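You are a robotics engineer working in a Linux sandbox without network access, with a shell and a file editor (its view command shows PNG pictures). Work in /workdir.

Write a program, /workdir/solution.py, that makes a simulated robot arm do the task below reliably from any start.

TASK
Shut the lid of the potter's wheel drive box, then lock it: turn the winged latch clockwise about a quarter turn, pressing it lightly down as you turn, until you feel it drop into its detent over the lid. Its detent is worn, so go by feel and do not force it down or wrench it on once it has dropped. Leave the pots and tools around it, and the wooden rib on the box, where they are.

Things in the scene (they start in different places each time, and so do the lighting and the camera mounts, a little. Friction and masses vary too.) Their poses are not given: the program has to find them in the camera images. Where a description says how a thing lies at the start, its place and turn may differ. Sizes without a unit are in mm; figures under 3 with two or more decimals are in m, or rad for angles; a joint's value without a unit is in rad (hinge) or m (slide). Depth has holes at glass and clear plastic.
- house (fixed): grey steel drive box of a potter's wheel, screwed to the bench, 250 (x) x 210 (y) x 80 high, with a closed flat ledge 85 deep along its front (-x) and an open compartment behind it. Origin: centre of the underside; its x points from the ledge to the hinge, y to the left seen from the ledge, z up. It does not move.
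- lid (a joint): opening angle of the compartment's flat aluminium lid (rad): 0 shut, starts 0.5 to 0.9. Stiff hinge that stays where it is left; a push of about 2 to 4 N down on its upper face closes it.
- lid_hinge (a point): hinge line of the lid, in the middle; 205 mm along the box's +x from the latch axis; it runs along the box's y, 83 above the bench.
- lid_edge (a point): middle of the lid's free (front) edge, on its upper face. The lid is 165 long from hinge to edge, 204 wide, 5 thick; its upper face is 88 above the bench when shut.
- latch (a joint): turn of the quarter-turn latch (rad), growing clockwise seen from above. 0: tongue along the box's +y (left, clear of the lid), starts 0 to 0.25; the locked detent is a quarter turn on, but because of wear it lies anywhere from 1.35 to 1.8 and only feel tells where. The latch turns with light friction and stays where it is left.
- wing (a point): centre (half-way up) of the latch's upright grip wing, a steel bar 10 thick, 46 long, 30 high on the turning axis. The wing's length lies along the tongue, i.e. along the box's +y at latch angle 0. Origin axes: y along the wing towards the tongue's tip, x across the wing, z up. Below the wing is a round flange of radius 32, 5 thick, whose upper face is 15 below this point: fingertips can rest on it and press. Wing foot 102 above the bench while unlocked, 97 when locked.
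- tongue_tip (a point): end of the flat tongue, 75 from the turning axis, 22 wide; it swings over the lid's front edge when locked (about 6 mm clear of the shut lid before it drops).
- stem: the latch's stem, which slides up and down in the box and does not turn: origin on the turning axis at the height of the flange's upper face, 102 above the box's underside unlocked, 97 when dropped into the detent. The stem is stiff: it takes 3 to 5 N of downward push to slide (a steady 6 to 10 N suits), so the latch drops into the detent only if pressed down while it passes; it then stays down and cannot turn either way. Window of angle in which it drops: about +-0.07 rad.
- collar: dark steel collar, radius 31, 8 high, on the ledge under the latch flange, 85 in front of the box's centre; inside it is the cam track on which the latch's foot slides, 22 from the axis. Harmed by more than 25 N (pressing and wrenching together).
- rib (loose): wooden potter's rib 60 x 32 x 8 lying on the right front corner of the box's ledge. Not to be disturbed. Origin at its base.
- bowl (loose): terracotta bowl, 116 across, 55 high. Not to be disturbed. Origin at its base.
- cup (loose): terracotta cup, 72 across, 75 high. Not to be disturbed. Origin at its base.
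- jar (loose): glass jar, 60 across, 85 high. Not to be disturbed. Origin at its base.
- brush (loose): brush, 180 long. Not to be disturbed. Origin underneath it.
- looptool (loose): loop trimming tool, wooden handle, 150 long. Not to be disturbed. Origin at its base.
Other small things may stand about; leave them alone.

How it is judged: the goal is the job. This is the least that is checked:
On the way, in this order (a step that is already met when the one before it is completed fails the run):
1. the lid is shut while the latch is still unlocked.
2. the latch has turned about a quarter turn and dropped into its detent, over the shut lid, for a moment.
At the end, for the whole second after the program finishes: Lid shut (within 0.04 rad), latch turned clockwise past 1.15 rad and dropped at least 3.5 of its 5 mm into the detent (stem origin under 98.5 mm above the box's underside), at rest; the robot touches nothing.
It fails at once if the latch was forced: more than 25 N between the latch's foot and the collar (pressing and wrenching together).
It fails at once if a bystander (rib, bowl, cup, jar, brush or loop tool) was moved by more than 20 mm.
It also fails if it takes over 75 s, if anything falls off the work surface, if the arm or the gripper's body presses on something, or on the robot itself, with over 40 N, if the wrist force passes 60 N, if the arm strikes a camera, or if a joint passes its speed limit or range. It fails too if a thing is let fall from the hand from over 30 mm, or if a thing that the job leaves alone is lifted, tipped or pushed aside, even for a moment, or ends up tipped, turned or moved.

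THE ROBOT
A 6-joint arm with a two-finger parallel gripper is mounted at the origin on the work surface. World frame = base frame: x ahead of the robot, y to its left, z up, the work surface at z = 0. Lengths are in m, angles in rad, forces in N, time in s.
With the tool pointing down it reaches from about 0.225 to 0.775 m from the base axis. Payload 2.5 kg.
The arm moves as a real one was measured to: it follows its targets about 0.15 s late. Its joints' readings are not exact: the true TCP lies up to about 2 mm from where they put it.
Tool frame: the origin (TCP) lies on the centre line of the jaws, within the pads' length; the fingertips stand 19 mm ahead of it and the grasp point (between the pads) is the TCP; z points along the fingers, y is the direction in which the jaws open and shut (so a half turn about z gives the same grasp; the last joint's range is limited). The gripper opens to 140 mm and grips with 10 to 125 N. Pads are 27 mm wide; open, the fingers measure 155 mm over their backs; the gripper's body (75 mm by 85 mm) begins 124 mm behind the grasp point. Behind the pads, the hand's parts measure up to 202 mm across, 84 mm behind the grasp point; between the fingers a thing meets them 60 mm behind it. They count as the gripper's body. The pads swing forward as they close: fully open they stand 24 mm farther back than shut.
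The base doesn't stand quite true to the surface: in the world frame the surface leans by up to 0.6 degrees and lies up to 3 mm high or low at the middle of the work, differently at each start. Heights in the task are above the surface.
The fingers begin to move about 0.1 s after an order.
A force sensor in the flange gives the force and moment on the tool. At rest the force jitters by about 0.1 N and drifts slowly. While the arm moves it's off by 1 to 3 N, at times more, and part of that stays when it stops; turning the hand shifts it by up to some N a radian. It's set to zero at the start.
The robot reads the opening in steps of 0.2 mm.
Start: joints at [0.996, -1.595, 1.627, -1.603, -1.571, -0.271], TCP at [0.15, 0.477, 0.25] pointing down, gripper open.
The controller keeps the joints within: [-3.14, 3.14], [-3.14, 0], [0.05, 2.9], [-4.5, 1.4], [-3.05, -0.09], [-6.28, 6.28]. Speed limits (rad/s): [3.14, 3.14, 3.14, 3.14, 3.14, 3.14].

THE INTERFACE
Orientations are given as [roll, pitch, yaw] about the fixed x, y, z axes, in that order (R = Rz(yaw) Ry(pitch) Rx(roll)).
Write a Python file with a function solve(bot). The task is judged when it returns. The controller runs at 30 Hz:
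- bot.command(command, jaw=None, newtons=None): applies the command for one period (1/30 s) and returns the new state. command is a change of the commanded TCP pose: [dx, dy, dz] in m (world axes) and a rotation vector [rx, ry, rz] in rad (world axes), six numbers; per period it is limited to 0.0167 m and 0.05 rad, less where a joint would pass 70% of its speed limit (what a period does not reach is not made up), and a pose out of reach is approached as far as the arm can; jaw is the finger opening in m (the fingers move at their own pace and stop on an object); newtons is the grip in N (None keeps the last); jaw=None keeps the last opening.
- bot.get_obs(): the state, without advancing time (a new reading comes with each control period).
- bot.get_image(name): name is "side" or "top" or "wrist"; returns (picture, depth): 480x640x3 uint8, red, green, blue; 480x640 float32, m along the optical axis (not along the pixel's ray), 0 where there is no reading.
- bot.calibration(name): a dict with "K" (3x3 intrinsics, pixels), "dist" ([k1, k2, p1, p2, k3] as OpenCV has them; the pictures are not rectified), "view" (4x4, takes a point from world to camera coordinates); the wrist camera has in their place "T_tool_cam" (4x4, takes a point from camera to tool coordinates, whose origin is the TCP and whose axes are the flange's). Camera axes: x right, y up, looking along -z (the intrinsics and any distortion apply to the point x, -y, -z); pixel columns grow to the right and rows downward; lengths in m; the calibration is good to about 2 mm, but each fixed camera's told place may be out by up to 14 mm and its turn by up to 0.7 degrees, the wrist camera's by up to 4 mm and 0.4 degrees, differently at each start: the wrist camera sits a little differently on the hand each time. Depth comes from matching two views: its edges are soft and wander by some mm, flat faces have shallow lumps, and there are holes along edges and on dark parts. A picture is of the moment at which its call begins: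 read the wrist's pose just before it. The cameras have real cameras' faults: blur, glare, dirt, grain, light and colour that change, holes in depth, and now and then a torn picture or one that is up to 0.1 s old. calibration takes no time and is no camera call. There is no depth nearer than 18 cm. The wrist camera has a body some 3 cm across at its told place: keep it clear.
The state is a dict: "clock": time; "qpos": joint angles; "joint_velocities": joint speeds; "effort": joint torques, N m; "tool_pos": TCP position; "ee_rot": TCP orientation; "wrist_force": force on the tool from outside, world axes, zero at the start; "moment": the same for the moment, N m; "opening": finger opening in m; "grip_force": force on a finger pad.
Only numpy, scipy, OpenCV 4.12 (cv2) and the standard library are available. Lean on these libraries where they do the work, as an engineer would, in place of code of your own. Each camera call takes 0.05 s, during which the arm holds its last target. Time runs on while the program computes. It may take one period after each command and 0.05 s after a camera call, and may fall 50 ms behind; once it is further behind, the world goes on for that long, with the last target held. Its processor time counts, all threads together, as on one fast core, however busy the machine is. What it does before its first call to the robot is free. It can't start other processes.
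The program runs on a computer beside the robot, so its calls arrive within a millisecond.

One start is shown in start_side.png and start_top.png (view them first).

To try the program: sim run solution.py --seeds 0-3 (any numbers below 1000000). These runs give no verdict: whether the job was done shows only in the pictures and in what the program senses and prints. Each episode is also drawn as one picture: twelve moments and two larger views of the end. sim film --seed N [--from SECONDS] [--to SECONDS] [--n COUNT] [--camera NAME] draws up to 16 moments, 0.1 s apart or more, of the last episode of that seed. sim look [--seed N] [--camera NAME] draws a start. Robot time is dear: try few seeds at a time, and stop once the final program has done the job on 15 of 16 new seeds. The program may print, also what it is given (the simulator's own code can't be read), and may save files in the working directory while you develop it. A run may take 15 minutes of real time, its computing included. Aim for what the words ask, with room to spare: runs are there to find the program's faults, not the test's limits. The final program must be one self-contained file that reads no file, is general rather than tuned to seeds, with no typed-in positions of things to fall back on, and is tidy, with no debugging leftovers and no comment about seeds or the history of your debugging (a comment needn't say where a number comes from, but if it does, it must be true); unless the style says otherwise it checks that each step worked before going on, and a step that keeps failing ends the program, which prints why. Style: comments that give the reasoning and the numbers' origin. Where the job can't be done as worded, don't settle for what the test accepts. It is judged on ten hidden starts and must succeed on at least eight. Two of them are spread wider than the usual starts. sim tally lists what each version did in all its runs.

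View /workdir/start_side.png

View /workdir/start_top.png

```bash
cd /workdir; ls -la; sim --help; nproc; python3 -V
```

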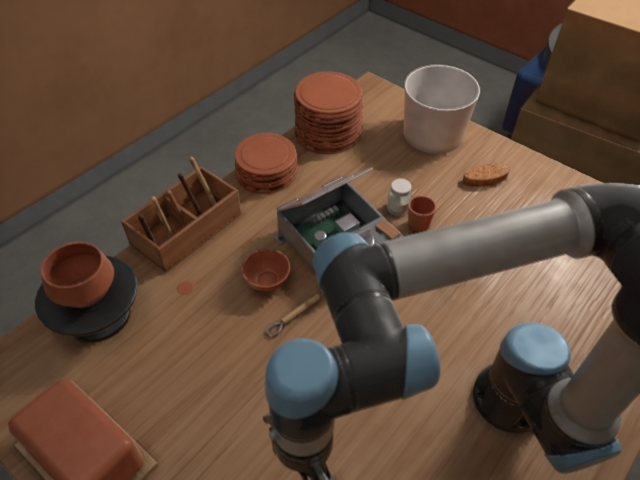

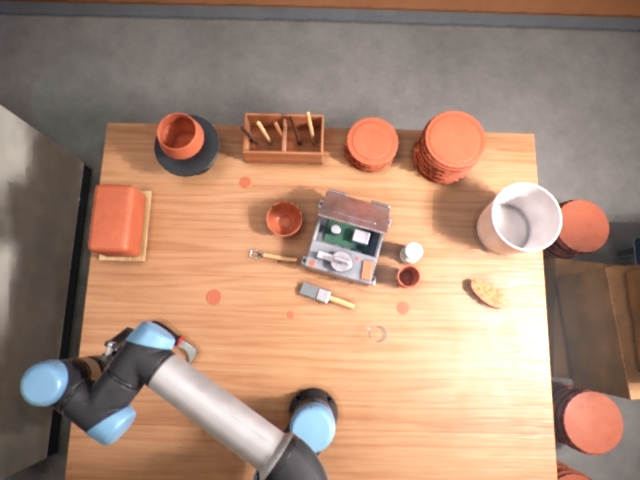

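```text
total 708
drwxr-xr-x  3 agent agent   4096 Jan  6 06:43 .
drwxr-xr-x 23 root  root    4096 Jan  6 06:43 ..
drwxr-xr-x  2 agent agent   4096 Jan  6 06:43 pics
-rw-r--r--  1 agent agent 338468 Jan  1  1970 start_side.png
-rw-r--r--  1 agent agent 370212 Jan  1  1970 start_top.png
usage: sim [-h] {run,look,film,tally} ...

positional arguments:
  {run,look,film,tally}

options:
  -h, --help            show this help message and exit
4
Python 3.13.15
```

```bash
cd /workdir; sim run --help; sim look --help; sim film --help; ls pics; python3 -c "import matplotlib; print(matplotlib.__version__)"
cat > probe.py <<'E'
import numpy as np, pickle, time, os
def solve(bot):
    o=bot.get_obs(); print(o)
    d={'obs':o}
    for n in ('top','side','wrist'):
        d[n]=bot.get_image(n); d[n+'_cal']=bot.calibration(n); print(n,d[n+'_cal'])
    os.makedirs('data',exist_ok=True)
    pickle.dump(d,open('data/p_%d.pkl'%(time.time()*1000),'wb'))
E
sim run probe.py --seeds 0
```

```text
usage: sim run [-h] [--seeds SEEDS] [--film] program

positional arguments:
  program

options:
  -h, --help     show this help message and exit
  --seeds SEEDS
  --film
usage: sim look [-h] [--seed SEED] [--camera CAMERA]

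options:
  -h, --help       show this help message and exit
  --seed SEED
  --camera CAMERA
usage: sim film [-h] [--seed SEED] [--from START] [--to STOP] [--n N]
                [--camera CAMERA]

options:
  -h, --help       show this help message and exit
  --seed SEED
  --from START
  --to STOP
  --n N
  --camera CAMERA
seed 0: ran (1.45 s)
  peaks (forces smoothed over 0.04 s; joint_speed as a share of its limit): {'wrist_N': 0.02, 'joint_speed': 0.0}
  printed:
    {'clock': 0.0, 'qpos': array([ 0.995688, -1.594512,  1.627224, -1.6035  , -1.5708  , -0.271332]), 'joint_velocities': array([ 4.48250156e-04, -9.24344365e-05, -1.36226068e-03, -4.94340954e-04,
           -1.24391326e-03, -2.82611314e-04]), 'effort': array([ 6.03290054e-04, -2.29143629e+01, -2.36939081e+01, -2.62815572e+00,
           -3.95784484e-03,  1.80804864e-03]), 'tool_pos': array([0.14957123, 0.4771038 , 0.25019284]), 'ee_rot': array([3.14159135e+00, 9.00663092e-06, 1.26702000e+00]), 'wrist_force': array([0., 0., 0.]), 'moment': array([-8.95985228e-05, -1.26067984e-03,  7.62598346e-04]), 'grip_force': 0.0, 'opening': 0.140063}
    top {'K': array([[435.75,   0.  , 321.75],
           [  0.  , 434.58, 248.39],
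           [  0.  ,   0.  ,   1.  ]]), 'dist': array([-0.05182,  0.05373,  0.00024,  0.00125, -0.01751]), 'view': array([[-0.01297813, -0.99990402, -0.00485064, -0.01320603],
           [ 0.98190661, -0.01366077,  0.18887241, -0.51495664],
           [-0.18892055, -0.00231167,  0.98198966, -1.32044757],
           [ 0.        ,  0.        ,  0.        ,  1.        ]])}
    side {'K': array([[600.5,   0. , 332.1],
           [  0. , 600.5, 243.9],
           [  0. ,   0. ,   1. ]]), 'dist': array([0.0734, 0.    , 0.    , 0.    , 0.    ]), 'view': array([[-0.77640747, -0.63013154,  0.01121104,  0.36822621],
           [ 0.48564676, -0.58685583,  0.6478792 , -0.33153221],
           [-0.40166986,  0.50846285,  0.76166059, -1.24161267],
           [ 0.        ,  0.        ,  0.        ,  1.        ]])}
    wrist {'K': array([[428.24,   0.  , 319.5 ],
           [  0.  , 428.8 , 239.5 ],
           [  0.  ,   0.  ,   1.  ]]), 'dist': array([-0.09101,  0.055  ,  0.     ,  0.     ,  0.     ]), 'T_tool_cam': array([[ 9.66600031e-04,  9.71312883e-01,  2.37803174e-01,
             7.91698558e-02],
           [ 9.99999405e-01, -8.18489949e-04, -7.21561540e-04,
             6.23330356e-03],
           [-5.06222511e-04,  2.37803730e-01, -9.71313096e-01,
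            -2.03552030e-01],
           [ 0.00000000e+00,  0.00000000e+00,  0.00000000e+00,
             1.00000000e+00]])}
1 run
Traceback (most recent call last):
  File "<string>", line 1, in <module>
    import matplotlib; print(matplotlib.__version__)
    ^^^^^^^^^^^^^^^^^
ModuleNotFoundError: No module named 'matplotlib'
```

```bash
cd /workdir; for s in 1 2 3 4 5 6; do sim look --seed $s --camera top; done; ls pics data; python3 -c "import cv2,scipy,numpy;print(cv2.__version__,scipy.__version__,numpy.__version__)"
```

```text
picture: /workdir/pics/look_1.png
picture: /workdir/pics/look_2.png
picture: /workdir/pics/look_3.png
picture: /workdir/pics/look_4.png
picture: /workdir/pics/look_5.png
picture: /workdir/pics/look_6.png
data:
p_1799217806262.pkl

pics:
look_1.png
look_2.png
look_3.png
look_4.png
look_5.png
look_6.png
4.12.0 1.16.1 2.3.5
```

```bash
cd /workdir; python3 -c "
import cv2,numpy as np
ims=[cv2.imread(f'pics/look_{i}.png') for i in range(1,7)]
print(ims[0].shape)
ims=[cv2.resize(i[130:370,190:490],None,fx=2,fy=2,interpolation=cv2.INTER_CUBIC) for i in ims]
cv2.imwrite('m.png',np.vstack([np.hstack(ims[:3]),np.hstack(ims[3:])]))"
```

View /workdir/m.png

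```text
(480, 640, 3)
```

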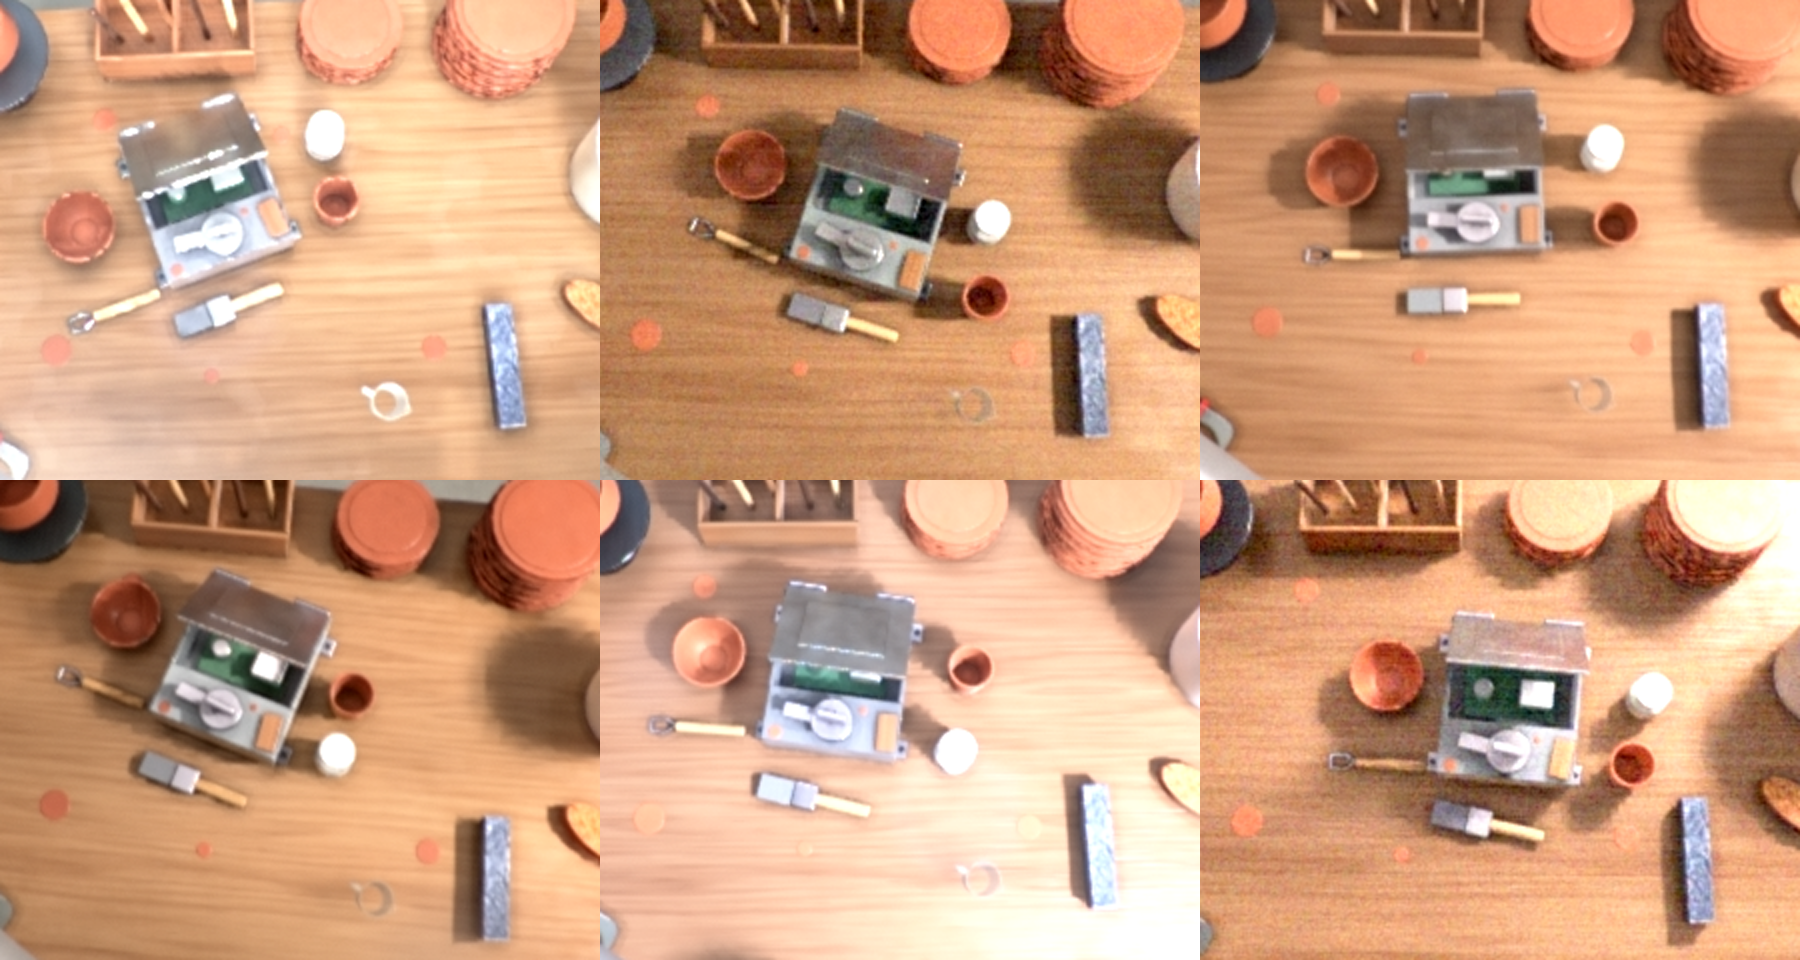

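```bash
cd /workdir; cat > probe.py <<'E'
import numpy as np, pickle, time, os
from scipy.spatial.transform import Rotation as R
def down(y): return R.from_euler('xyz',[np.pi,0,y])
def solve(bot):
    o=bot.get_obs()
    d={'shots':[]}
    for n in ('top','side','wrist'): d[n+'_cal']=bot.calibration(n)
    d['top']=[bot.get_image('top') for i in range(3)]
    d['side']=[bot.get_image('side')]
    st={'p':o['tool_pos'].copy(),'y':o['ee_rot'][2]}
    def mv(p,y,T):
        n=int(T*30);p0=st['p'].copy();y0=st['y']
        for i in range(1,n+1):
            s=i/n;s=s*s*(3-2*s)
            q=p0+(np.array(p)-p0)*s;yy=y0+(y-y0)*s
            o=bot.command([*(q-st['p']),0,0,yy-st['y']]);st['p']=q;st['y']=yy
        for i in range(15):o=bot.command([0]*6)
        print(o['tool_pos'],st['p'],o['ee_rot'],st['y'],o['wrist_force'],o['moment'],o['qpos'])
        d['shots'].append((o,[bot.get_image('wrist') for i in range(2)]))
    mv([.45,-.05,.30],np.pi/2,3)
    mv([.43,-.05,.23],np.pi/2,1)
    mv([.43,-.05,.23],0,2)
    pickle.dump(d,open('data/q_%d.pkl'%(time.time()*1000),'wb'))
E
sim run probe.py --seeds 1-4
cat > util.py <<'E'
import numpy as np,cv2,pickle,glob
from scipy.spatial.transform import Rotation as R
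def rays(c):
    u,v=np.meshgrid(np.arange(640.),np.arange(480.))
    n=cv2.undistortPoints(np.stack([u,v],-1).reshape(-1,1,2),c['K'],c['dist']).reshape(480,640,2)
    return np.dstack([n[...,0],-n[...,1],-np.ones((480,640))])
def cloud(c,depth,o=None):
    if o is None:T=np.linalg.inv(c['view'])
    else:
        T=np.eye(4);T[:3,:3]=R.from_euler('xyz',o['ee_rot']).as_matrix();T[:3,3]=o['tool_pos'];T=T@c['T_tool_cam']
    return (rays(c)*depth[...,None])@T[:3,:3].T+T[:3,3]
def hm(P,d,lo=-.01,hi=.22):
    im=cv2.applyColorMap(np.clip((P[...,2]-lo)/(hi-lo)*255,0,255).astype(np.uint8),cv2.COLORMAP_TURBO);im[d==0]=0;return im
E
python3 -c "
from util import *
fs=sorted(glob.glob('data/q_*'))
rows=[]
for f in fs:
    d=pickle.load(open(f,'rb'))
    im,z=d['top'][0];P=cloud(d['top_cal'],z)
    c=lambda a:cv2.resize(a[150:330,220:460],(480,360),interpolation=cv2.INTER_NEAREST)
    r=[c(im[...,::-1]),c(hm(P,z))]
    o,ims=d['shots'][0];im,z=ims[0];P=cloud(d['wrist_cal'],z,o)
    r+=[cv2.resize(im[...,::-1],(480,360)),cv2.resize(hm(P,z),(480,360))]
    rows.append(np.hstack(r))
cv2.imwrite('m.png',np.vstack(rows))
"
```

View /workdir/m.png

```text
seed 1: ran (9.3 s)
  peaks (forces smoothed over 0.04 s; joint_speed as a share of its limit): {'wrist_N': 0.51, 'joint_speed': 0.37}
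  printed:
    [ 0.44999804 -0.04999055  0.29999631] [ 0.45 -0.05  0.3 ] [-3.14158694e+00 -3.77565398e-05  1.57081200e+00] 1.5707963267948966 [ 1.5306479   2.17298401 -0.061937  ] [ 0.00870248 -0.00775006 -0.0018773 ] [-0.41112  -1.706244  1.602084 -1.466616 -1.570764 -1.981932]
    [ 0.43000262 -0.0499994   0.2300145 ] [ 0.43 -0.05  0.23] [3.14157994e+00 9.87861720e-06 1.57081200e+00] 1.5707963267948966 [1.90410993 1.5961918  0.39258684] [ 0.00409264 -0.01668354 -0.03639446] [-0.430464 -1.759032  1.82442  -1.6362   -1.5708   -2.001276]
    [ 0.43000057 -0.05000075  0.23000391] [ 0.43 -0.05  0.23] [-3.14157571e+00 -1.18209360e-05  1.19999372e-05] 0.0 [-8.57299184  0.12185748  0.40302427] [-0.01467375  0.02655686 -0.04375155] [-0.430488 -1.759032  1.824444 -1.636212 -1.570776 -0.4305  ]
seed 2: ran (9.3 s)
  peaks (forces smoothed over 0.04 s; joint_speed as a share of its limit): {'wrist_N': 0.51, 'joint_speed': 0.37}
  printed:
    [ 0.45000343 -0.04999008  0.30000756] [ 0.45 -0.05  0.3 ] [-3.14158835e+00 -1.09605047e-05  1.57078800e+00] 1.5707963267948966 [0.32138762 0.66275416 0.29063659] [-0.02308095 -0.00609066 -0.00260251] [-0.411096 -1.706232  1.602048 -1.466604 -1.570788 -1.981884]
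    [ 0.43001157 -0.05000037  0.23001027] [ 0.43 -0.05  0.23] [ 3.14159174e+00 -2.19471544e-05  1.57076400e+00] 1.5707963267948966 [0.42463421 0.71855357 0.12345298] [-0.01173783  0.00814357  0.01813068] [-0.430476 -1.758996  1.824396 -1.636188 -1.570776 -2.00124 ]
    [ 0.43001362 -0.05001532  0.23002724] [ 0.43 -0.05  0.23] [ 3.14157276e+00 -3.45203896e-05  1.20002705e-05] 0.0 [-3.23452007 -1.57448122 -0.1824472 ] [ 0.00610824 -0.02665015 -0.05318507] [-0.430488 -1.75902   1.824384 -1.6362   -1.5708   -0.4305  ]
seed 3: ran (9.3 s)
  peaks (forces smoothed over 0.04 s; joint_speed as a share of its limit): {'wrist_N': 0.51, 'joint_speed': 0.37}
  printed:
    [ 0.45000569 -0.05000524  0.29999421] [ 0.45 -0.05  0.3 ] [-3.14157876e+00  1.10399767e-05  1.57077600e+00] 1.5707963267948966 [-1.11723385  0.28783281 -0.61769521] [-0.00527107  0.03520545  0.01098583] [-0.411108 -1.70622   1.602072 -1.46664  -1.570812 -1.981884]
    [ 0.43000848 -0.05000753  0.22999594] [ 0.43 -0.05  0.23] [-3.14157265e+00 -5.14394607e-06  1.57077600e+00] 1.5707963267948966 [-0.71344964  0.15776525 -0.53238582] [0.00467812 0.0153524  0.02117414] [-0.430476 -1.758984  1.82442  -1.636212 -1.5708   -2.001252]
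    [ 0.43001619 -0.05000678  0.22999858] [ 0.43 -0.05  0.23] [-3.14159163e+00 -1.77181565e-05  6.00000562e-05] 0.0 [ 0.41613668 -2.68643071 -0.16393407] [-0.04560984 -0.00598896 -0.01793852] [-0.430476 -1.758996  1.824432 -1.636248 -1.570788 -0.430536]
seed 4: ran (9.3 s)
  peaks (forces smoothed over 0.04 s; joint_speed as a share of its limit): {'wrist_N': 0.5, 'joint_speed': 0.37}
  printed:
    [ 0.45000847 -0.04999794  0.30001515] [ 0.45 -0.05  0.3 ] [3.14156396e+00 3.42602230e-06 1.57080000e+00] 1.5707963267948966 [ 1.95683828 -0.64282878  0.23361347] [-0.02192428 -0.0509302  -0.00521918] [-0.411108 -1.706244  1.602048 -1.466628 -1.570788 -1.981908]
    [ 0.43002085 -0.04998518  0.23001591] [ 0.43 -0.05  0.23] [ 3.14158172e+00 -4.37578913e-05  1.57078800e+00] 1.5707963267948966 [ 1.57321225e+00 -6.63388730e-01  4.63110754e-04] [-0.02821595 -0.04759629  0.01987923] [-0.430452 -1.758984  1.824372 -1.636176 -1.570752 -2.00124 ]
    [ 0.430021   -0.05000355  0.23002819] [ 0.43 -0.05  0.23] [ 3.14158366e+00 -3.95282924e-05  3.60003428e-05] 0.0 [ 0.7594787   6.76327633 -0.31758998] [ 0.208981   -0.00206031 -0.06360099] [-0.430464 -1.759008  1.824372 -1.6362   -1.570788 -0.4305  ]
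seed 1 drawn, picture: /workdir/pics/film_5_1.png
seed 2 drawn, picture: /workdir/pics/film_5_2.png
seed 3 drawn, picture: /workdir/pics/film_5_3.png
seed 4 drawn, picture: /workdir/pics/film_5_4.png
4 run
```

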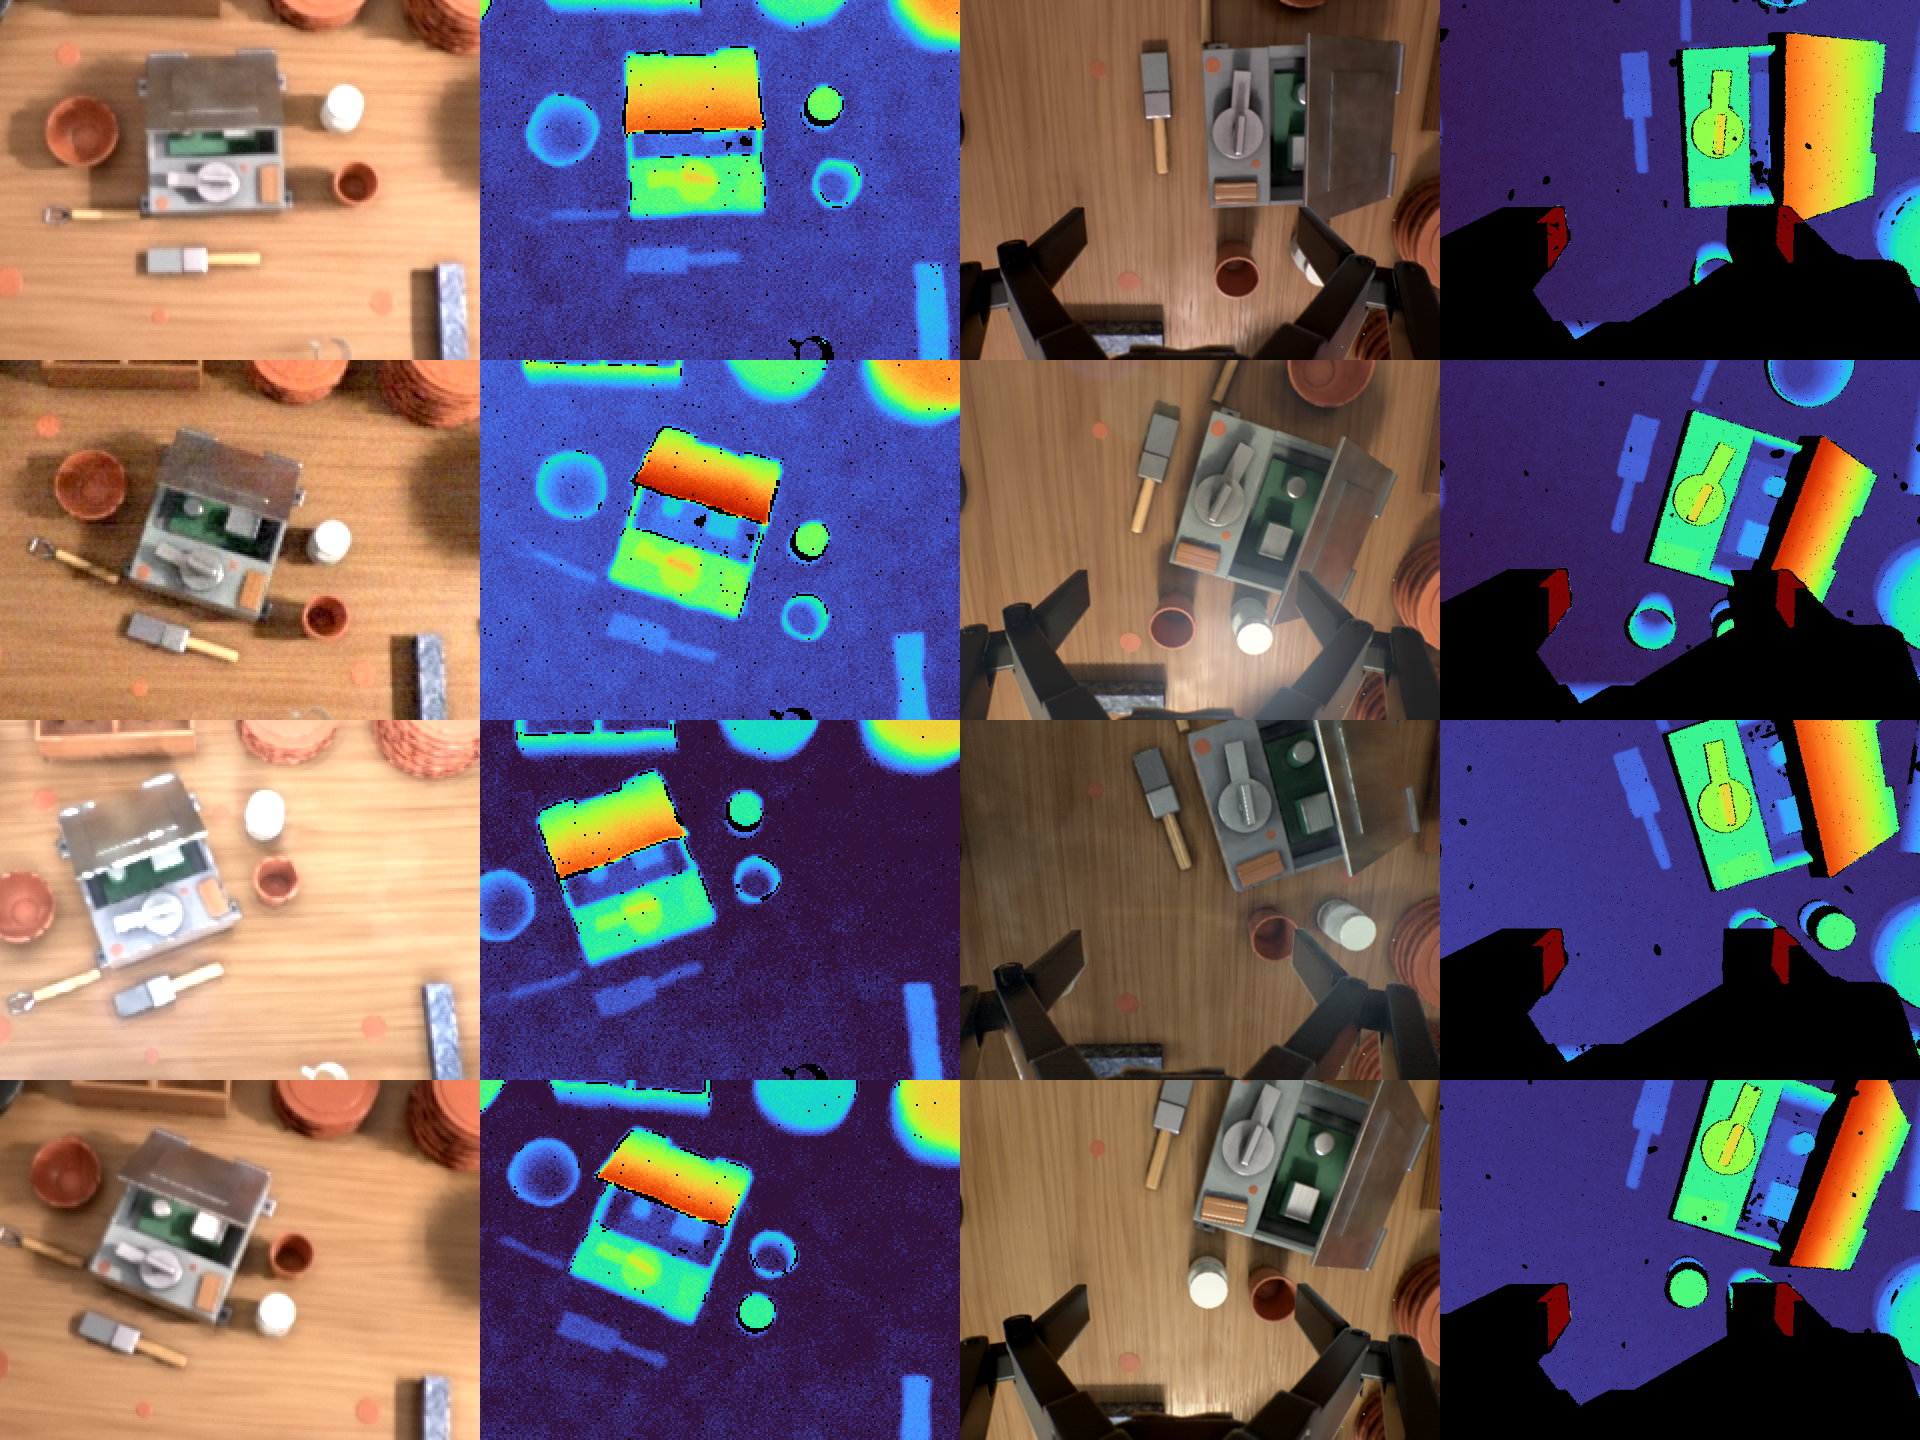

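```bash
cd /workdir; cat > v.py <<'E'
from util import *
fs=sorted(glob.glob('data/q_*'))
rows=[]
for f in fs:
    d=pickle.load(open(f,'rb'));r=[]
    for k in (1,2):
        o,ims=d['shots'][k]
        for j,(im,z) in enumerate(ims):
            P=cloud(d['wrist_cal'],z,o)
            t=P[(z>0)&(abs(P[...,2])<.012)];A=np.c_[t[:,:2],np.ones(len(t))];c=np.linalg.lstsq(A,t[:,2],rcond=None)[0]
            for i in range(3):
                m=abs(A@c-t[:,2])<.002;c=np.linalg.lstsq(A[m],t[m,2],rcond=None)[0]
            P[...,2]-=P[...,:2]@c[:2]+c[2]
            m=((abs(P[...,2]-.102)<.004)&(z>0)).astype(np.uint8)
            m=cv2.morphologyEx(m,cv2.MORPH_CLOSE,np.ones((21,21)));dt=cv2.distanceTransform(m,cv2.DIST_L2,5)
            v,u=np.unravel_index(dt.argmax(),dt.shape)
            print(c,u,v,P[v,u])
            cr=lambda a:cv2.resize(cv2.getRectSubPix(np.ascontiguousarray(a),(220,220),(float(u),float(v)-15)),(330,330),interpolation=cv2.INTER_NEAREST)
            if j==0:r.append(cr(im[...,::-1]))
            r.append(cr(hm(P,z,.075,.135)))
    rows.append(np.hstack(r))
cv2.imwrite('m.png',np.vstack(rows))
E
python3 v.py
```

View /workdir/m.png

```text
[ 0.00943416 -0.00115584 -0.00724533] 405 184 [ 0.49878574 -0.00540957  0.1246617 ]
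[ 0.00952317 -0.0010907  -0.00727298] 408 158 [0.50061881 0.0132116  0.12237499]
[ 0.01129138  0.00242066 -0.00785387] 256 143 [ 0.50387725 -0.01224204  0.13243146]
[ 0.01127961  0.00235797 -0.00784077] 256 142 [ 0.50454465 -0.01211402  0.1313978 ]
[ 0.00752846  0.00486421 -0.00633312] 374 197 [ 0.47661822 -0.01529578  0.12303157]
[ 0.00749214  0.00477794 -0.00633064] 375 196 [ 0.47717084 -0.01437711  0.1242938 ]
[ 0.00526515  0.00037477 -0.00554501] 269 178 [ 0.47914616 -0.02023129  0.12890004]
[ 0.00520559  0.00033242 -0.00551484] 269 178 [ 0.47915612 -0.02024323  0.12899951]
[-0.00710649 -0.00434261  0.00316584] 394 110 [0.4925679  0.04796445 0.10051114]
[-0.00721044 -0.0043683   0.0031966 ] 394 110 [0.49233933 0.04788821 0.1018842 ]
[-0.0067575  -0.00246676  0.00311922] 178 133 [0.51111135 0.04192932 0.13152182]
[-0.00675633 -0.00246615  0.00312039] 176 132 [0.51180267 0.04316608 0.13192139]
[-0.00416142 -0.0057104   0.00087379] 423 81 [0.50724463 0.06593103 0.129187  ]
[-0.00426506 -0.00560762  0.00089964] 423 81 [0.50771416 0.0661741  0.1271867 ]
[-0.00452749 -0.00400459  0.00108878] 157 129 [0.514049   0.05722804 0.13085169]
[-0.00459595 -0.00402226  0.00111493] 155 127 [0.51551926 0.06018816 0.1265355 ]
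```

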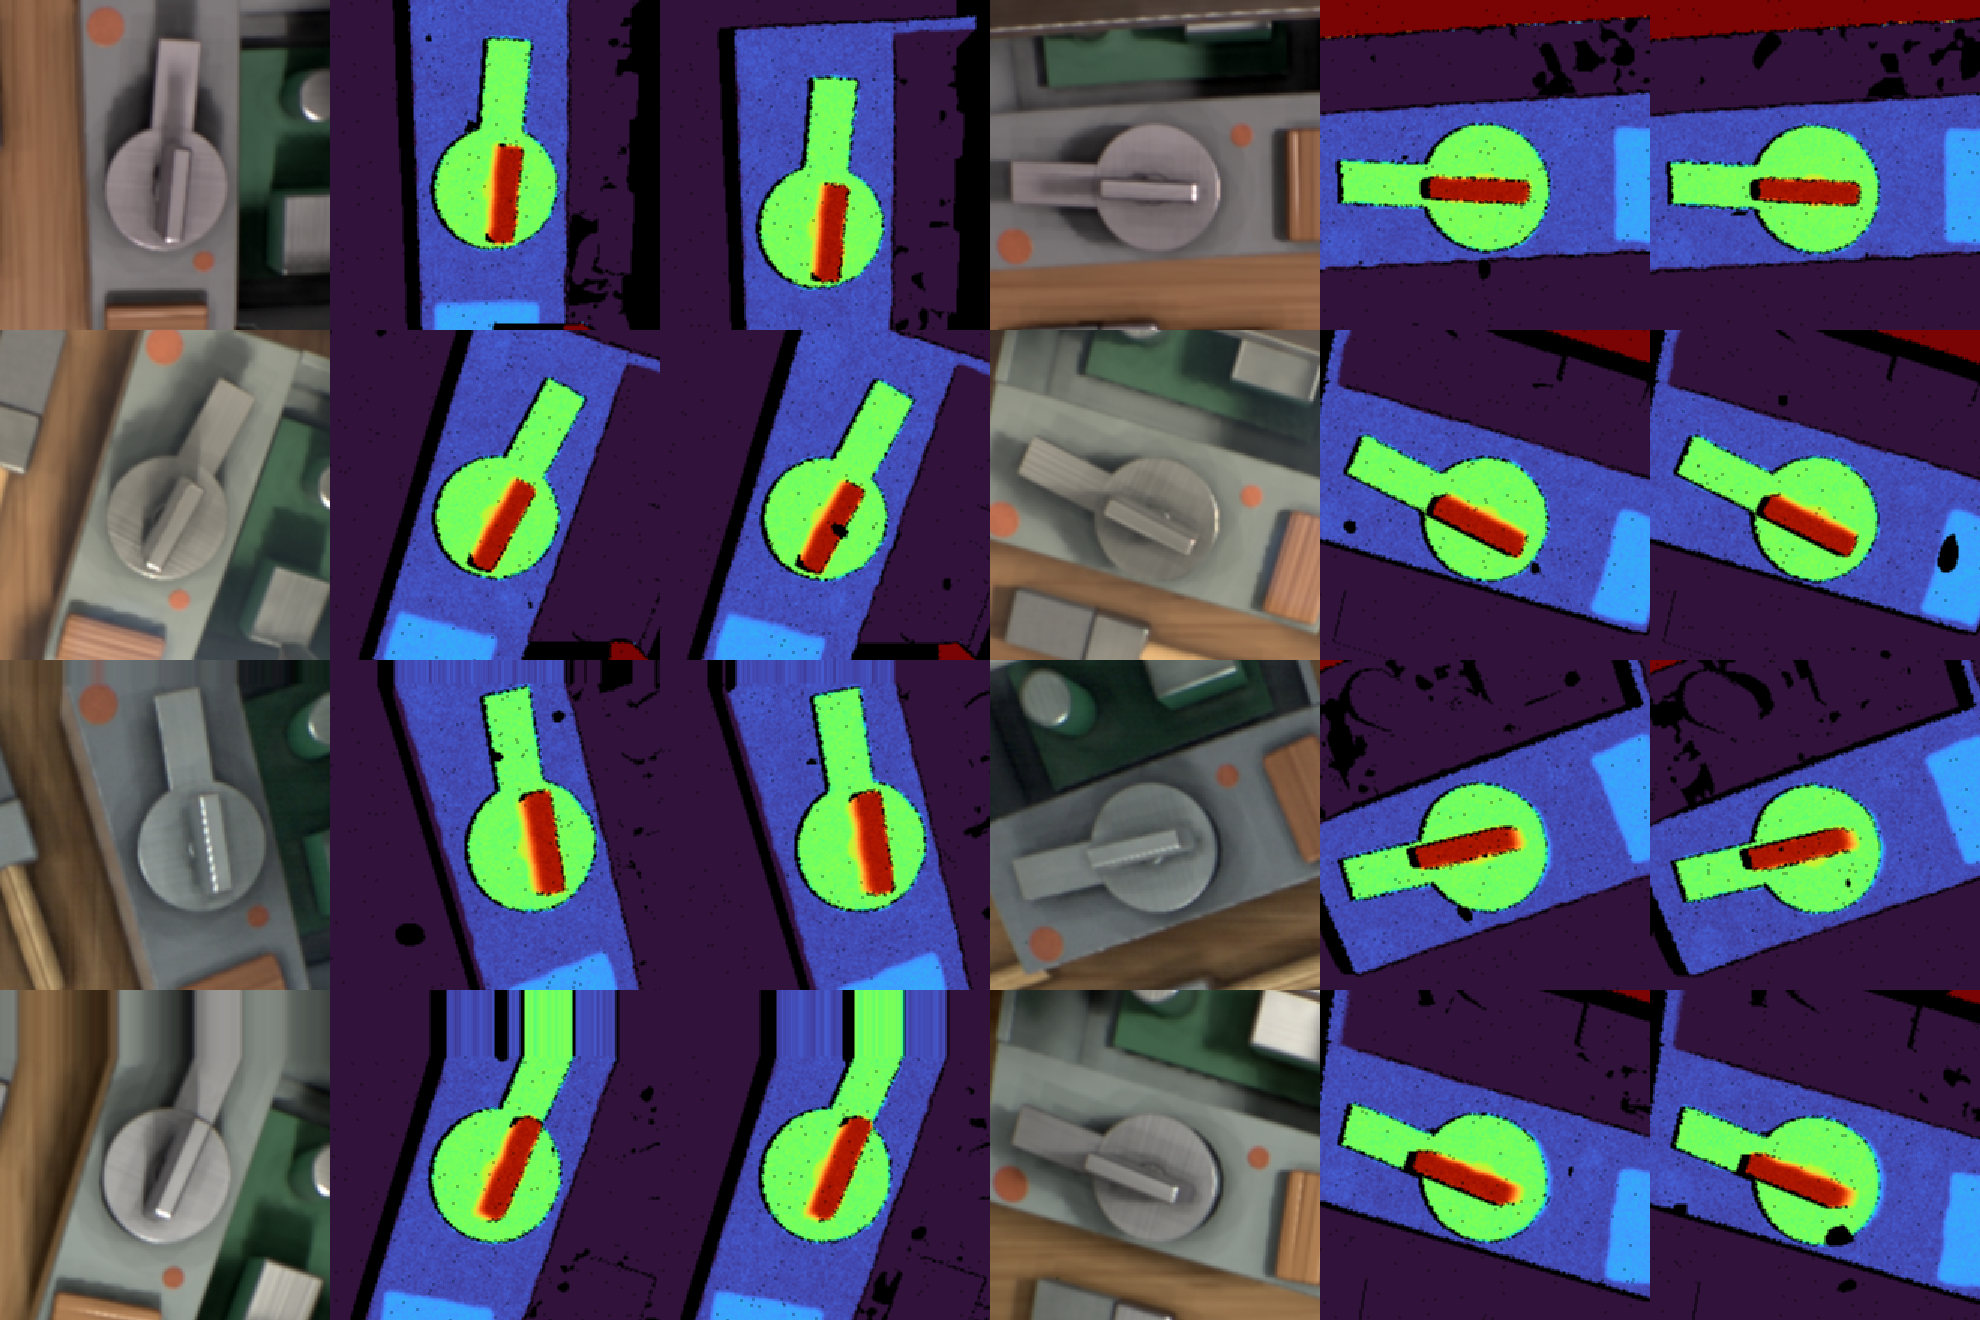

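```bash
cd /workdir; cat > head.py <<'E'
"""Shut the lid of the potter's wheel drive box and lock its quarter-turn latch.

The box is found in depth alone (the lighting varies, the shape does not): roughly
from the top camera, then exactly from the wrist camera. The lid is pushed shut along
its arc with the closed fingers. The latch is turned under a light, regulated press
until it is felt to give way. Each step is checked before the next one begins.

Units are m, rad, N and s. The "box frame" has the box's axes and its origin on the
latch axis, at bench level.
"""
from collections import deque
from dataclasses import dataclass

import cv2
import numpy as np
from scipy.optimize import least_squares
from scipy.spatial.transform import Rotation
from scipy.special import expit

# Dimensions from the task description, in the box frame.
FRONT_X, LEDGE_BACK_X, BACK_X, HALF_WIDTH = -0.040, 0.045, 0.210, 0.105
LEDGE_Z = 0.080
HINGE_X, HINGE_Z = 0.205, 0.083
LID_LENGTH = 0.165
LID_FACE = 0.005            # upper face above the hinge line: 88 - 83 mm
FLANGE_RADIUS, FLANGE_Z = 0.032, 0.102
TONGUE_LENGTH, TONGUE_HALF_WIDTH = 0.075, 0.011
WING_THICKNESS = 0.010
DETENT_FIRST, DETENT_LAST, DETENT_WINDOW, DETENT_DEPTH = 1.35, 1.80, 0.07, 0.005
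FINGERTIP = 0.019           # fingertips ahead of the TCP
JAW_OPEN = 0.140
DT = 1 / 30


class StepFailed(Exception):
    """A step did not work; the message says why."""


def rot2(angle):
    return np.array([[np.cos(angle), -np.sin(angle)], [np.sin(angle), np.cos(angle)]])


def wrap(angle):
    return (angle + np.pi) % (2 * np.pi) - np.pi


# ---------------------------------------------------------------- seeing

@dataclass
class Box:
    axis: np.ndarray        # world x, y of the latch axis
    yaw: float
    bench: np.ndarray       # bench plane: z = bench . (x, y, 1)

    def local(self, xy):
        return (xy - self.axis) @ rot2(self.yaw)

    def world(self, x, y, height):
        xy = self.axis + rot2(self.yaw) @ (x, y)
        return np.append(xy, height + self.bench @ np.append(xy, 1))


@dataclass
class Sight:
    """What one wrist picture tells."""
    box: Box
    lid: float              # opening angle
    latch: float            # turn, clockwise
    drop: float             # how far the flange lies below its unlocked height


class Camera:
    def __init__(self, calibration):
        self.calibration = calibration
        pixels = np.mgrid[:480, :640][::-1].reshape(2, -1).T.astype(np.float32)
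        flat = cv2.undistortPoints(pixels[:, None], calibration["K"], calibration["dist"])[:, 0]
        self.rays = np.column_stack([flat[:, 0], -flat[:, 1], -np.ones(len(flat))])

    def cloud(self, depth, state):
        """World points of a depth picture, and the camera's place."""
        if "view" in self.calibration:
            pose = np.linalg.inv(self.calibration["view"])
        else:
            pose = np.eye(4)
            pose[:3, :3] = Rotation.from_euler("xyz", state["ee_rot"]).as_matrix()
            pose[:3, 3] = state["tool_pos"]
            pose = pose @ self.calibration["T_tool_cam"]
        depth = depth.ravel()
        seen = depth > 0
        return (self.rays[seen] * depth[seen, None]) @ pose[:3, :3].T + pose[:3, 3], pose[:3, 3]


def fit_bench(points):
    """The bench plane, and every point's height above it.

    The first band (40 mm) covers the bench's lean and a camera's mounting error; it is
    then narrowed to shed the tools that lie on the bench.
    """
    sample = points[::11]
    design = np.column_stack([sample[:, :2], np.ones(len(sample))])
    plane = np.zeros(3)
    for band in (0.040, 0.015, 0.007, 0.004):
        near = abs(design @ plane - sample[:, 2]) < band
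        if near.sum() < 500:
            raise StepFailed("the bench is not in the picture")
        plane = np.linalg.lstsq(design[near], sample[near, 2], rcond=None)[0]
    return plane, points[:, 2] - points[:, :2] @ plane[:2] - plane[2]


def box_template(yaw, lid, cell):
    """Height map of the box, centred on the latch axis, and the cells worth comparing."""
    reach = round(0.27 / cell)
    grid = np.mgrid[-reach:reach + 1, -reach:reach + 1].transpose(1, 2, 0) * cell
    x, y = (grid @ rot2(yaw)).transpose(2, 0, 1)
    outside = np.maximum(np.maximum(FRONT_X - x, x - BACK_X), abs(y) - HALF_WIDTH)
    ledge = (outside < 0) & (x < LEDGE_BACK_X)
    slope = (outside < 0) & (x > HINGE_X - LID_LENGTH * np.cos(lid))
    gap = (outside < -0.015) & (x > LEDGE_BACK_X + 0.01) & ~slope
    rim = (outside > 0.008) & (outside < 0.030) & (x < HINGE_X - 0.03)
    height = np.zeros(x.shape, np.float32)
    height[gap] = 0.02      # the compartment's floor and what is on it
    height[ledge] = LEDGE_Z
    height[ledge & (np.hypot(x, y) < FLANGE_RADIUS)] = FLANGE_Z
    height[slope] = HINGE_Z + LID_FACE + (HINGE_X - x[slope]) * np.tan(lid)
    return height, (ledge | slope | gap | rim).astype(np.float32)


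def find_box(points):
    """Rough place of the box: best match of its height map anywhere within reach."""
    cell, corner, shape = 0.008, np.array([-0.1, -0.8]), (150, 200)
    bench, height = fit_bench(points)
    index = np.round((points[:, :2] - corner) / cell).astype(int)
    keep = ((index >= 0) & (index < shape)).all(axis=1) & (height > -0.03) & (height < 0.25)
    flat = np.ravel_multi_index(index[keep].T, shape)
    count = np.bincount(flat, minlength=np.prod(shape))
    heights = np.bincount(flat, height[keep], np.prod(shape)) / np.maximum(count, 1)
    heights = cv2.medianBlur(heights.reshape(shape).astype(np.float32), 3)

    def match(yaw, lid):
        template, mask = box_template(yaw, lid, cell)
        cost = cv2.matchTemplate(heights, template, cv2.TM_SQDIFF, mask=mask) / mask.sum()
        best = np.unravel_index(cost.argmin(), cost.shape)
        return cost[best], yaw, corner + (np.array(best) + len(template) // 2) * cell

    _, yaw, _ = min((match(yaw, lid) for yaw in np.arange(-np.pi, np.pi, 0.15)
                     for lid in (0.55, 0.8)), key=lambda m: m[0])
    cost, yaw, axis = min((match(yaw + turn, lid) for turn in np.linspace(-0.12, 0.12, 7)
                           for lid in np.linspace(0.45, 0.95, 6)), key=lambda m: m[0])
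    if np.sqrt(cost) > 0.04:    # half the box's height
        raise StepFailed("nothing in the top view has the shape of the box")
    return Box(axis, yaw, bench)


def ledge_distance(xy):
    """Signed distance to the front and side edges of the box (negative inside)."""
    return np.maximum(FRONT_X - xy[:, 0], abs(xy[:, 1]) - HALF_WIDTH)


def latch_distance(xy):
    """Signed distance to the outline of flange and tongue, the tongue along +y."""
    tongue = np.maximum(abs(xy[:, 0]) - TONGUE_HALF_WIDTH,
                        abs(xy[:, 1] - TONGUE_LENGTH / 2) - TONGUE_LENGTH / 2)
    return np.minimum(np.hypot(*xy.T) - FLANGE_RADIUS, tongue)


def fit_outline(distance, xy, inside, centre, yaw, blurs, name):
    """Centre and yaw of the outline that best parts the inside points from the rest.

    The outline is blurred widely at first, to catch it from afar, then sharpened.
    """
    def place(pose, points):
        return distance((points - pose[:2]) @ rot2(pose[2]))

    pose = np.append(centre, yaw)
    for blur in blurs:
        near = np.flatnonzero(abs(place(pose, xy)) < 5 * blur)
        near = near[::len(near) // 3000 + 1]
        if min(inside[near].sum(), (~inside[near]).sum()) < 100:
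            raise StepFailed(f"too little of the {name} is in the picture")
        pose = least_squares(lambda p: expit(-place(p, xy[near]) / blur) - inside[near],
                             pose, x_scale=[0.001, 0.001, 0.02], max_nfev=20).x
    offset = place(pose, xy)
    clear = (abs(offset) > 0.002) & (abs(offset) < 0.008)
    if np.mean((offset < 0)[clear] == inside[clear]) < 0.9:
        raise StepFailed(f"the {name}'s outline does not fit the picture")
    return pose[:2], pose[2]


def measure(points, eye, guess):
    """Box, lid and latch from a wrist picture, given the box's place to some 30 mm."""
    bench, height = fit_bench(points)
    x, y = guess.local(points[:, :2]).T
    around = (x > FRONT_X - 0.06) & (x < BACK_X + 0.04) & (abs(y) < HALF_WIDTH + 0.06)
    points, height, x = points[around], height[around], x[around]
    eye_height = eye[2] - bench @ np.append(eye[:2], 1)

    def silhouette(chosen, level):
        """Where the chosen pixels' rays cross a level: walls and shadows then give no bias."""
        share = (eye_height - level) / (eye_height - height[chosen])
        return eye[:2] + (points[chosen, :2] - eye[:2]) * share[:, None]

    # The ledge gives the box's pose, and the level from which lid and flange are measured.
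    on_ledge = (abs(height - LEDGE_Z) < 0.005) & (x < LEDGE_BACK_X - 0.01)
    if on_ledge.sum() < 1000:
        raise StepFailed("the ledge is not in the picture")
    error = np.median(height[on_ledge]) - LEDGE_Z
    height, eye_height, bench = height - error, eye_height - error, bench + (0, 0, error)
    chosen = np.flatnonzero(height < LEDGE_Z + 0.011)       # includes the rib lying on it
    xy = silhouette(chosen, LEDGE_Z)
    front = guess.local(xy)[:, 0] < LEDGE_BACK_X - 0.02
    axis, yaw = fit_outline(ledge_distance, xy[front], height[chosen[front]] > LEDGE_Z - 0.005,
                            guess.axis, guess.yaw, (0.008, 0.003, 0.001), "ledge")
    x, y = Box(axis, yaw, bench).local(points[:, :2]).T

    back, up = HINGE_X - x, height - HINGE_Z
    radius = np.hypot(back, up)
    on_lid = (abs(y) < 0.08) & (radius > 0.07) & (radius < 0.15) & (up > 0) & (back > 0)
    if on_lid.sum() < 500:
        raise StepFailed("the lid is not in the picture")
    lid = np.median(np.arctan2(up, back)[on_lid] - np.arcsin(LID_FACE / radius[on_lid]))

    # Flange and tongue share one upper face, at least 9 mm above ledge and shut lid.
    radius = np.hypot(x, y)
    on_flange = (radius < FLANGE_RADIUS - 0.004) & (abs(height - FLANGE_Z + 0.002) < 0.008)
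    if on_flange.sum() < 300:
        raise StepFailed("the latch is not in the picture")
    level = np.median(height[on_flange])
    chosen = (radius < TONGUE_LENGTH + 0.02) & (height < level + 0.004)
    inside = height[chosen] > level - 0.004
    on_tongue = (chosen & (height > level - 0.004) & (radius > FLANGE_RADIUS + 0.01)
                 & (radius < TONGUE_LENGTH))
    if on_tongue.sum() < 100:
        raise StepFailed("the latch's tongue is not in the picture")
    turn = np.median(np.arctan2(x, y)[on_tongue])
    axis, latch_yaw = fit_outline(latch_distance, silhouette(chosen, level), inside,
                                  axis, yaw - turn, (0.002, 0.0007), "latch")
    return Sight(Box(axis, yaw, bench), lid, wrap(yaw - latch_yaw), FLANGE_Z - level)
E
cat > t.py <<'E'
from head import *
import pickle,glob,time
np.set_printoptions(precision=4,suppress=True)
for f in sorted(glob.glob('data/q_*')):
    d=pickle.load(open(f,'rb'));top=Camera(d['top_cal']);w=Camera(d['wrist_cal'])
    for im,z in d['top'][:2]:
        t=time.process_time();b=find_box(top.cloud(z,None)[0]);print('top',b,time.process_time()-t)
    for o,ims in d['shots']:
        for im,z in ims:
            t=time.process_time()
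            try:s=measure(*w.cloud(z,o),b);print(s.box.axis,np.array([s.box.yaw,s.lid,s.latch,s.drop,s.box.world(0,0,0)[2],time.process_time()-t]))
            except StepFailed as e:print(e)
E
OMP_NUM_THREADS=1 python3 t.py
```

```text
top Box(axis=array([ 0.516, -0.016]), yaw=np.float64(0.04840734641020503), bench=array([ 0.0079, -0.0048,  0.001 ])) 0.30141982700000003
top Box(axis=array([ 0.516, -0.016]), yaw=np.float64(0.04840734641020503), bench=array([ 0.0078, -0.0049,  0.001 ])) 0.29099681200000005
[ 0.5038 -0.0088] [ 0.0498  0.5561  0.0965 -0.0002 -0.0023  0.0622]
[ 0.5038 -0.0087] [ 0.0502  0.5547  0.0986 -0.0002 -0.0023  0.0659]
[ 0.5032 -0.0086] [ 0.0512  0.553   0.1043 -0.0002 -0.0025  0.0667]
[ 0.5032 -0.0086] [ 0.0534  0.5515  0.1082 -0.0002 -0.0024  0.0674]
[ 0.5028 -0.008 ] [ 0.0516  0.5309  0.1053 -0.0001 -0.0021  0.065 ]
[ 0.5028 -0.0079] [ 0.0532  0.5313  0.1087 -0.0001 -0.0021  0.0618]
top Box(axis=array([ 0.5  , -0.016]), yaw=np.float64(-0.2915926535897948), bench=array([0.0059, 0.0092, 0.0072])) 0.31232898
top Box(axis=array([ 0.5  , -0.016]), yaw=np.float64(-0.2915926535897948), bench=array([0.006 , 0.0096, 0.0072])) 0.3025773959999998
[ 0.4804 -0.0184] [-0.2911  0.7627  0.1899  0.     -0.0028  0.0611]
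[ 0.4804 -0.0185] [-0.2984  0.7626  0.1766  0.     -0.0028  0.0606]
[ 0.4797 -0.0187] [-0.2969  0.7622  0.1742 -0.0001 -0.0028  0.0671]
[ 0.4797 -0.0188] [-0.2869  0.7614  0.1863 -0.     -0.0028  0.0678]
[ 0.4751 -0.0171] [-0.2898  0.7412  0.1879 -0.0001 -0.0031  0.0617]
[ 0.4752 -0.0171] [-0.2903  0.7416  0.184  -0.0001 -0.0031  0.0625]
top Box(axis=array([0.508, 0.072]), yaw=np.float64(0.30840734641020484), bench=array([-0.0113,  0.0087, -0.0007])) 0.299180695
top Box(axis=array([0.508, 0.072]), yaw=np.float64(0.30840734641020484), bench=array([-0.011 ,  0.0085, -0.0008])) 0.312870781
[0.511  0.0481] [ 0.3115  0.6425  0.0988  0.     -0.0006  0.0631]
[0.511  0.0479] [ 0.3109  0.6424  0.1004 -0.     -0.0006  0.063 ]
[0.5105 0.0481] [ 0.3124  0.6365  0.1036 -0.     -0.0008  0.0577]
[0.5106 0.0482] [ 0.3134  0.6366  0.1006 -0.0001 -0.0008  0.06  ]
the lid is not in the picture
the lid is not in the picture
top Box(axis=array([0.516, 0.08 ]), yaw=np.float64(-0.3315926535897948), bench=array([-0.0079,  0.0015, -0.0041])) 0.3114741299999997
top Box(axis=array([0.516, 0.08 ]), yaw=np.float64(-0.3315926535897948), bench=array([-0.0083,  0.0013, -0.0041])) 0.30571072799999977
[0.5143 0.0696] [-0.2925  0.7668  0.0952 -0.     -0.0016  0.0628]
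[0.5144 0.0697] [-0.3008  0.7657  0.0855  0.     -0.0016  0.0592]
[0.514  0.0698] [-0.2848  0.7628  0.1024 -0.     -0.0018  0.0672]
[0.5139 0.07  ] [-0.2848  0.762   0.1027 -0.     -0.0018  0.067 ]
the lid is not in the picture
the lid is not in the picture
```

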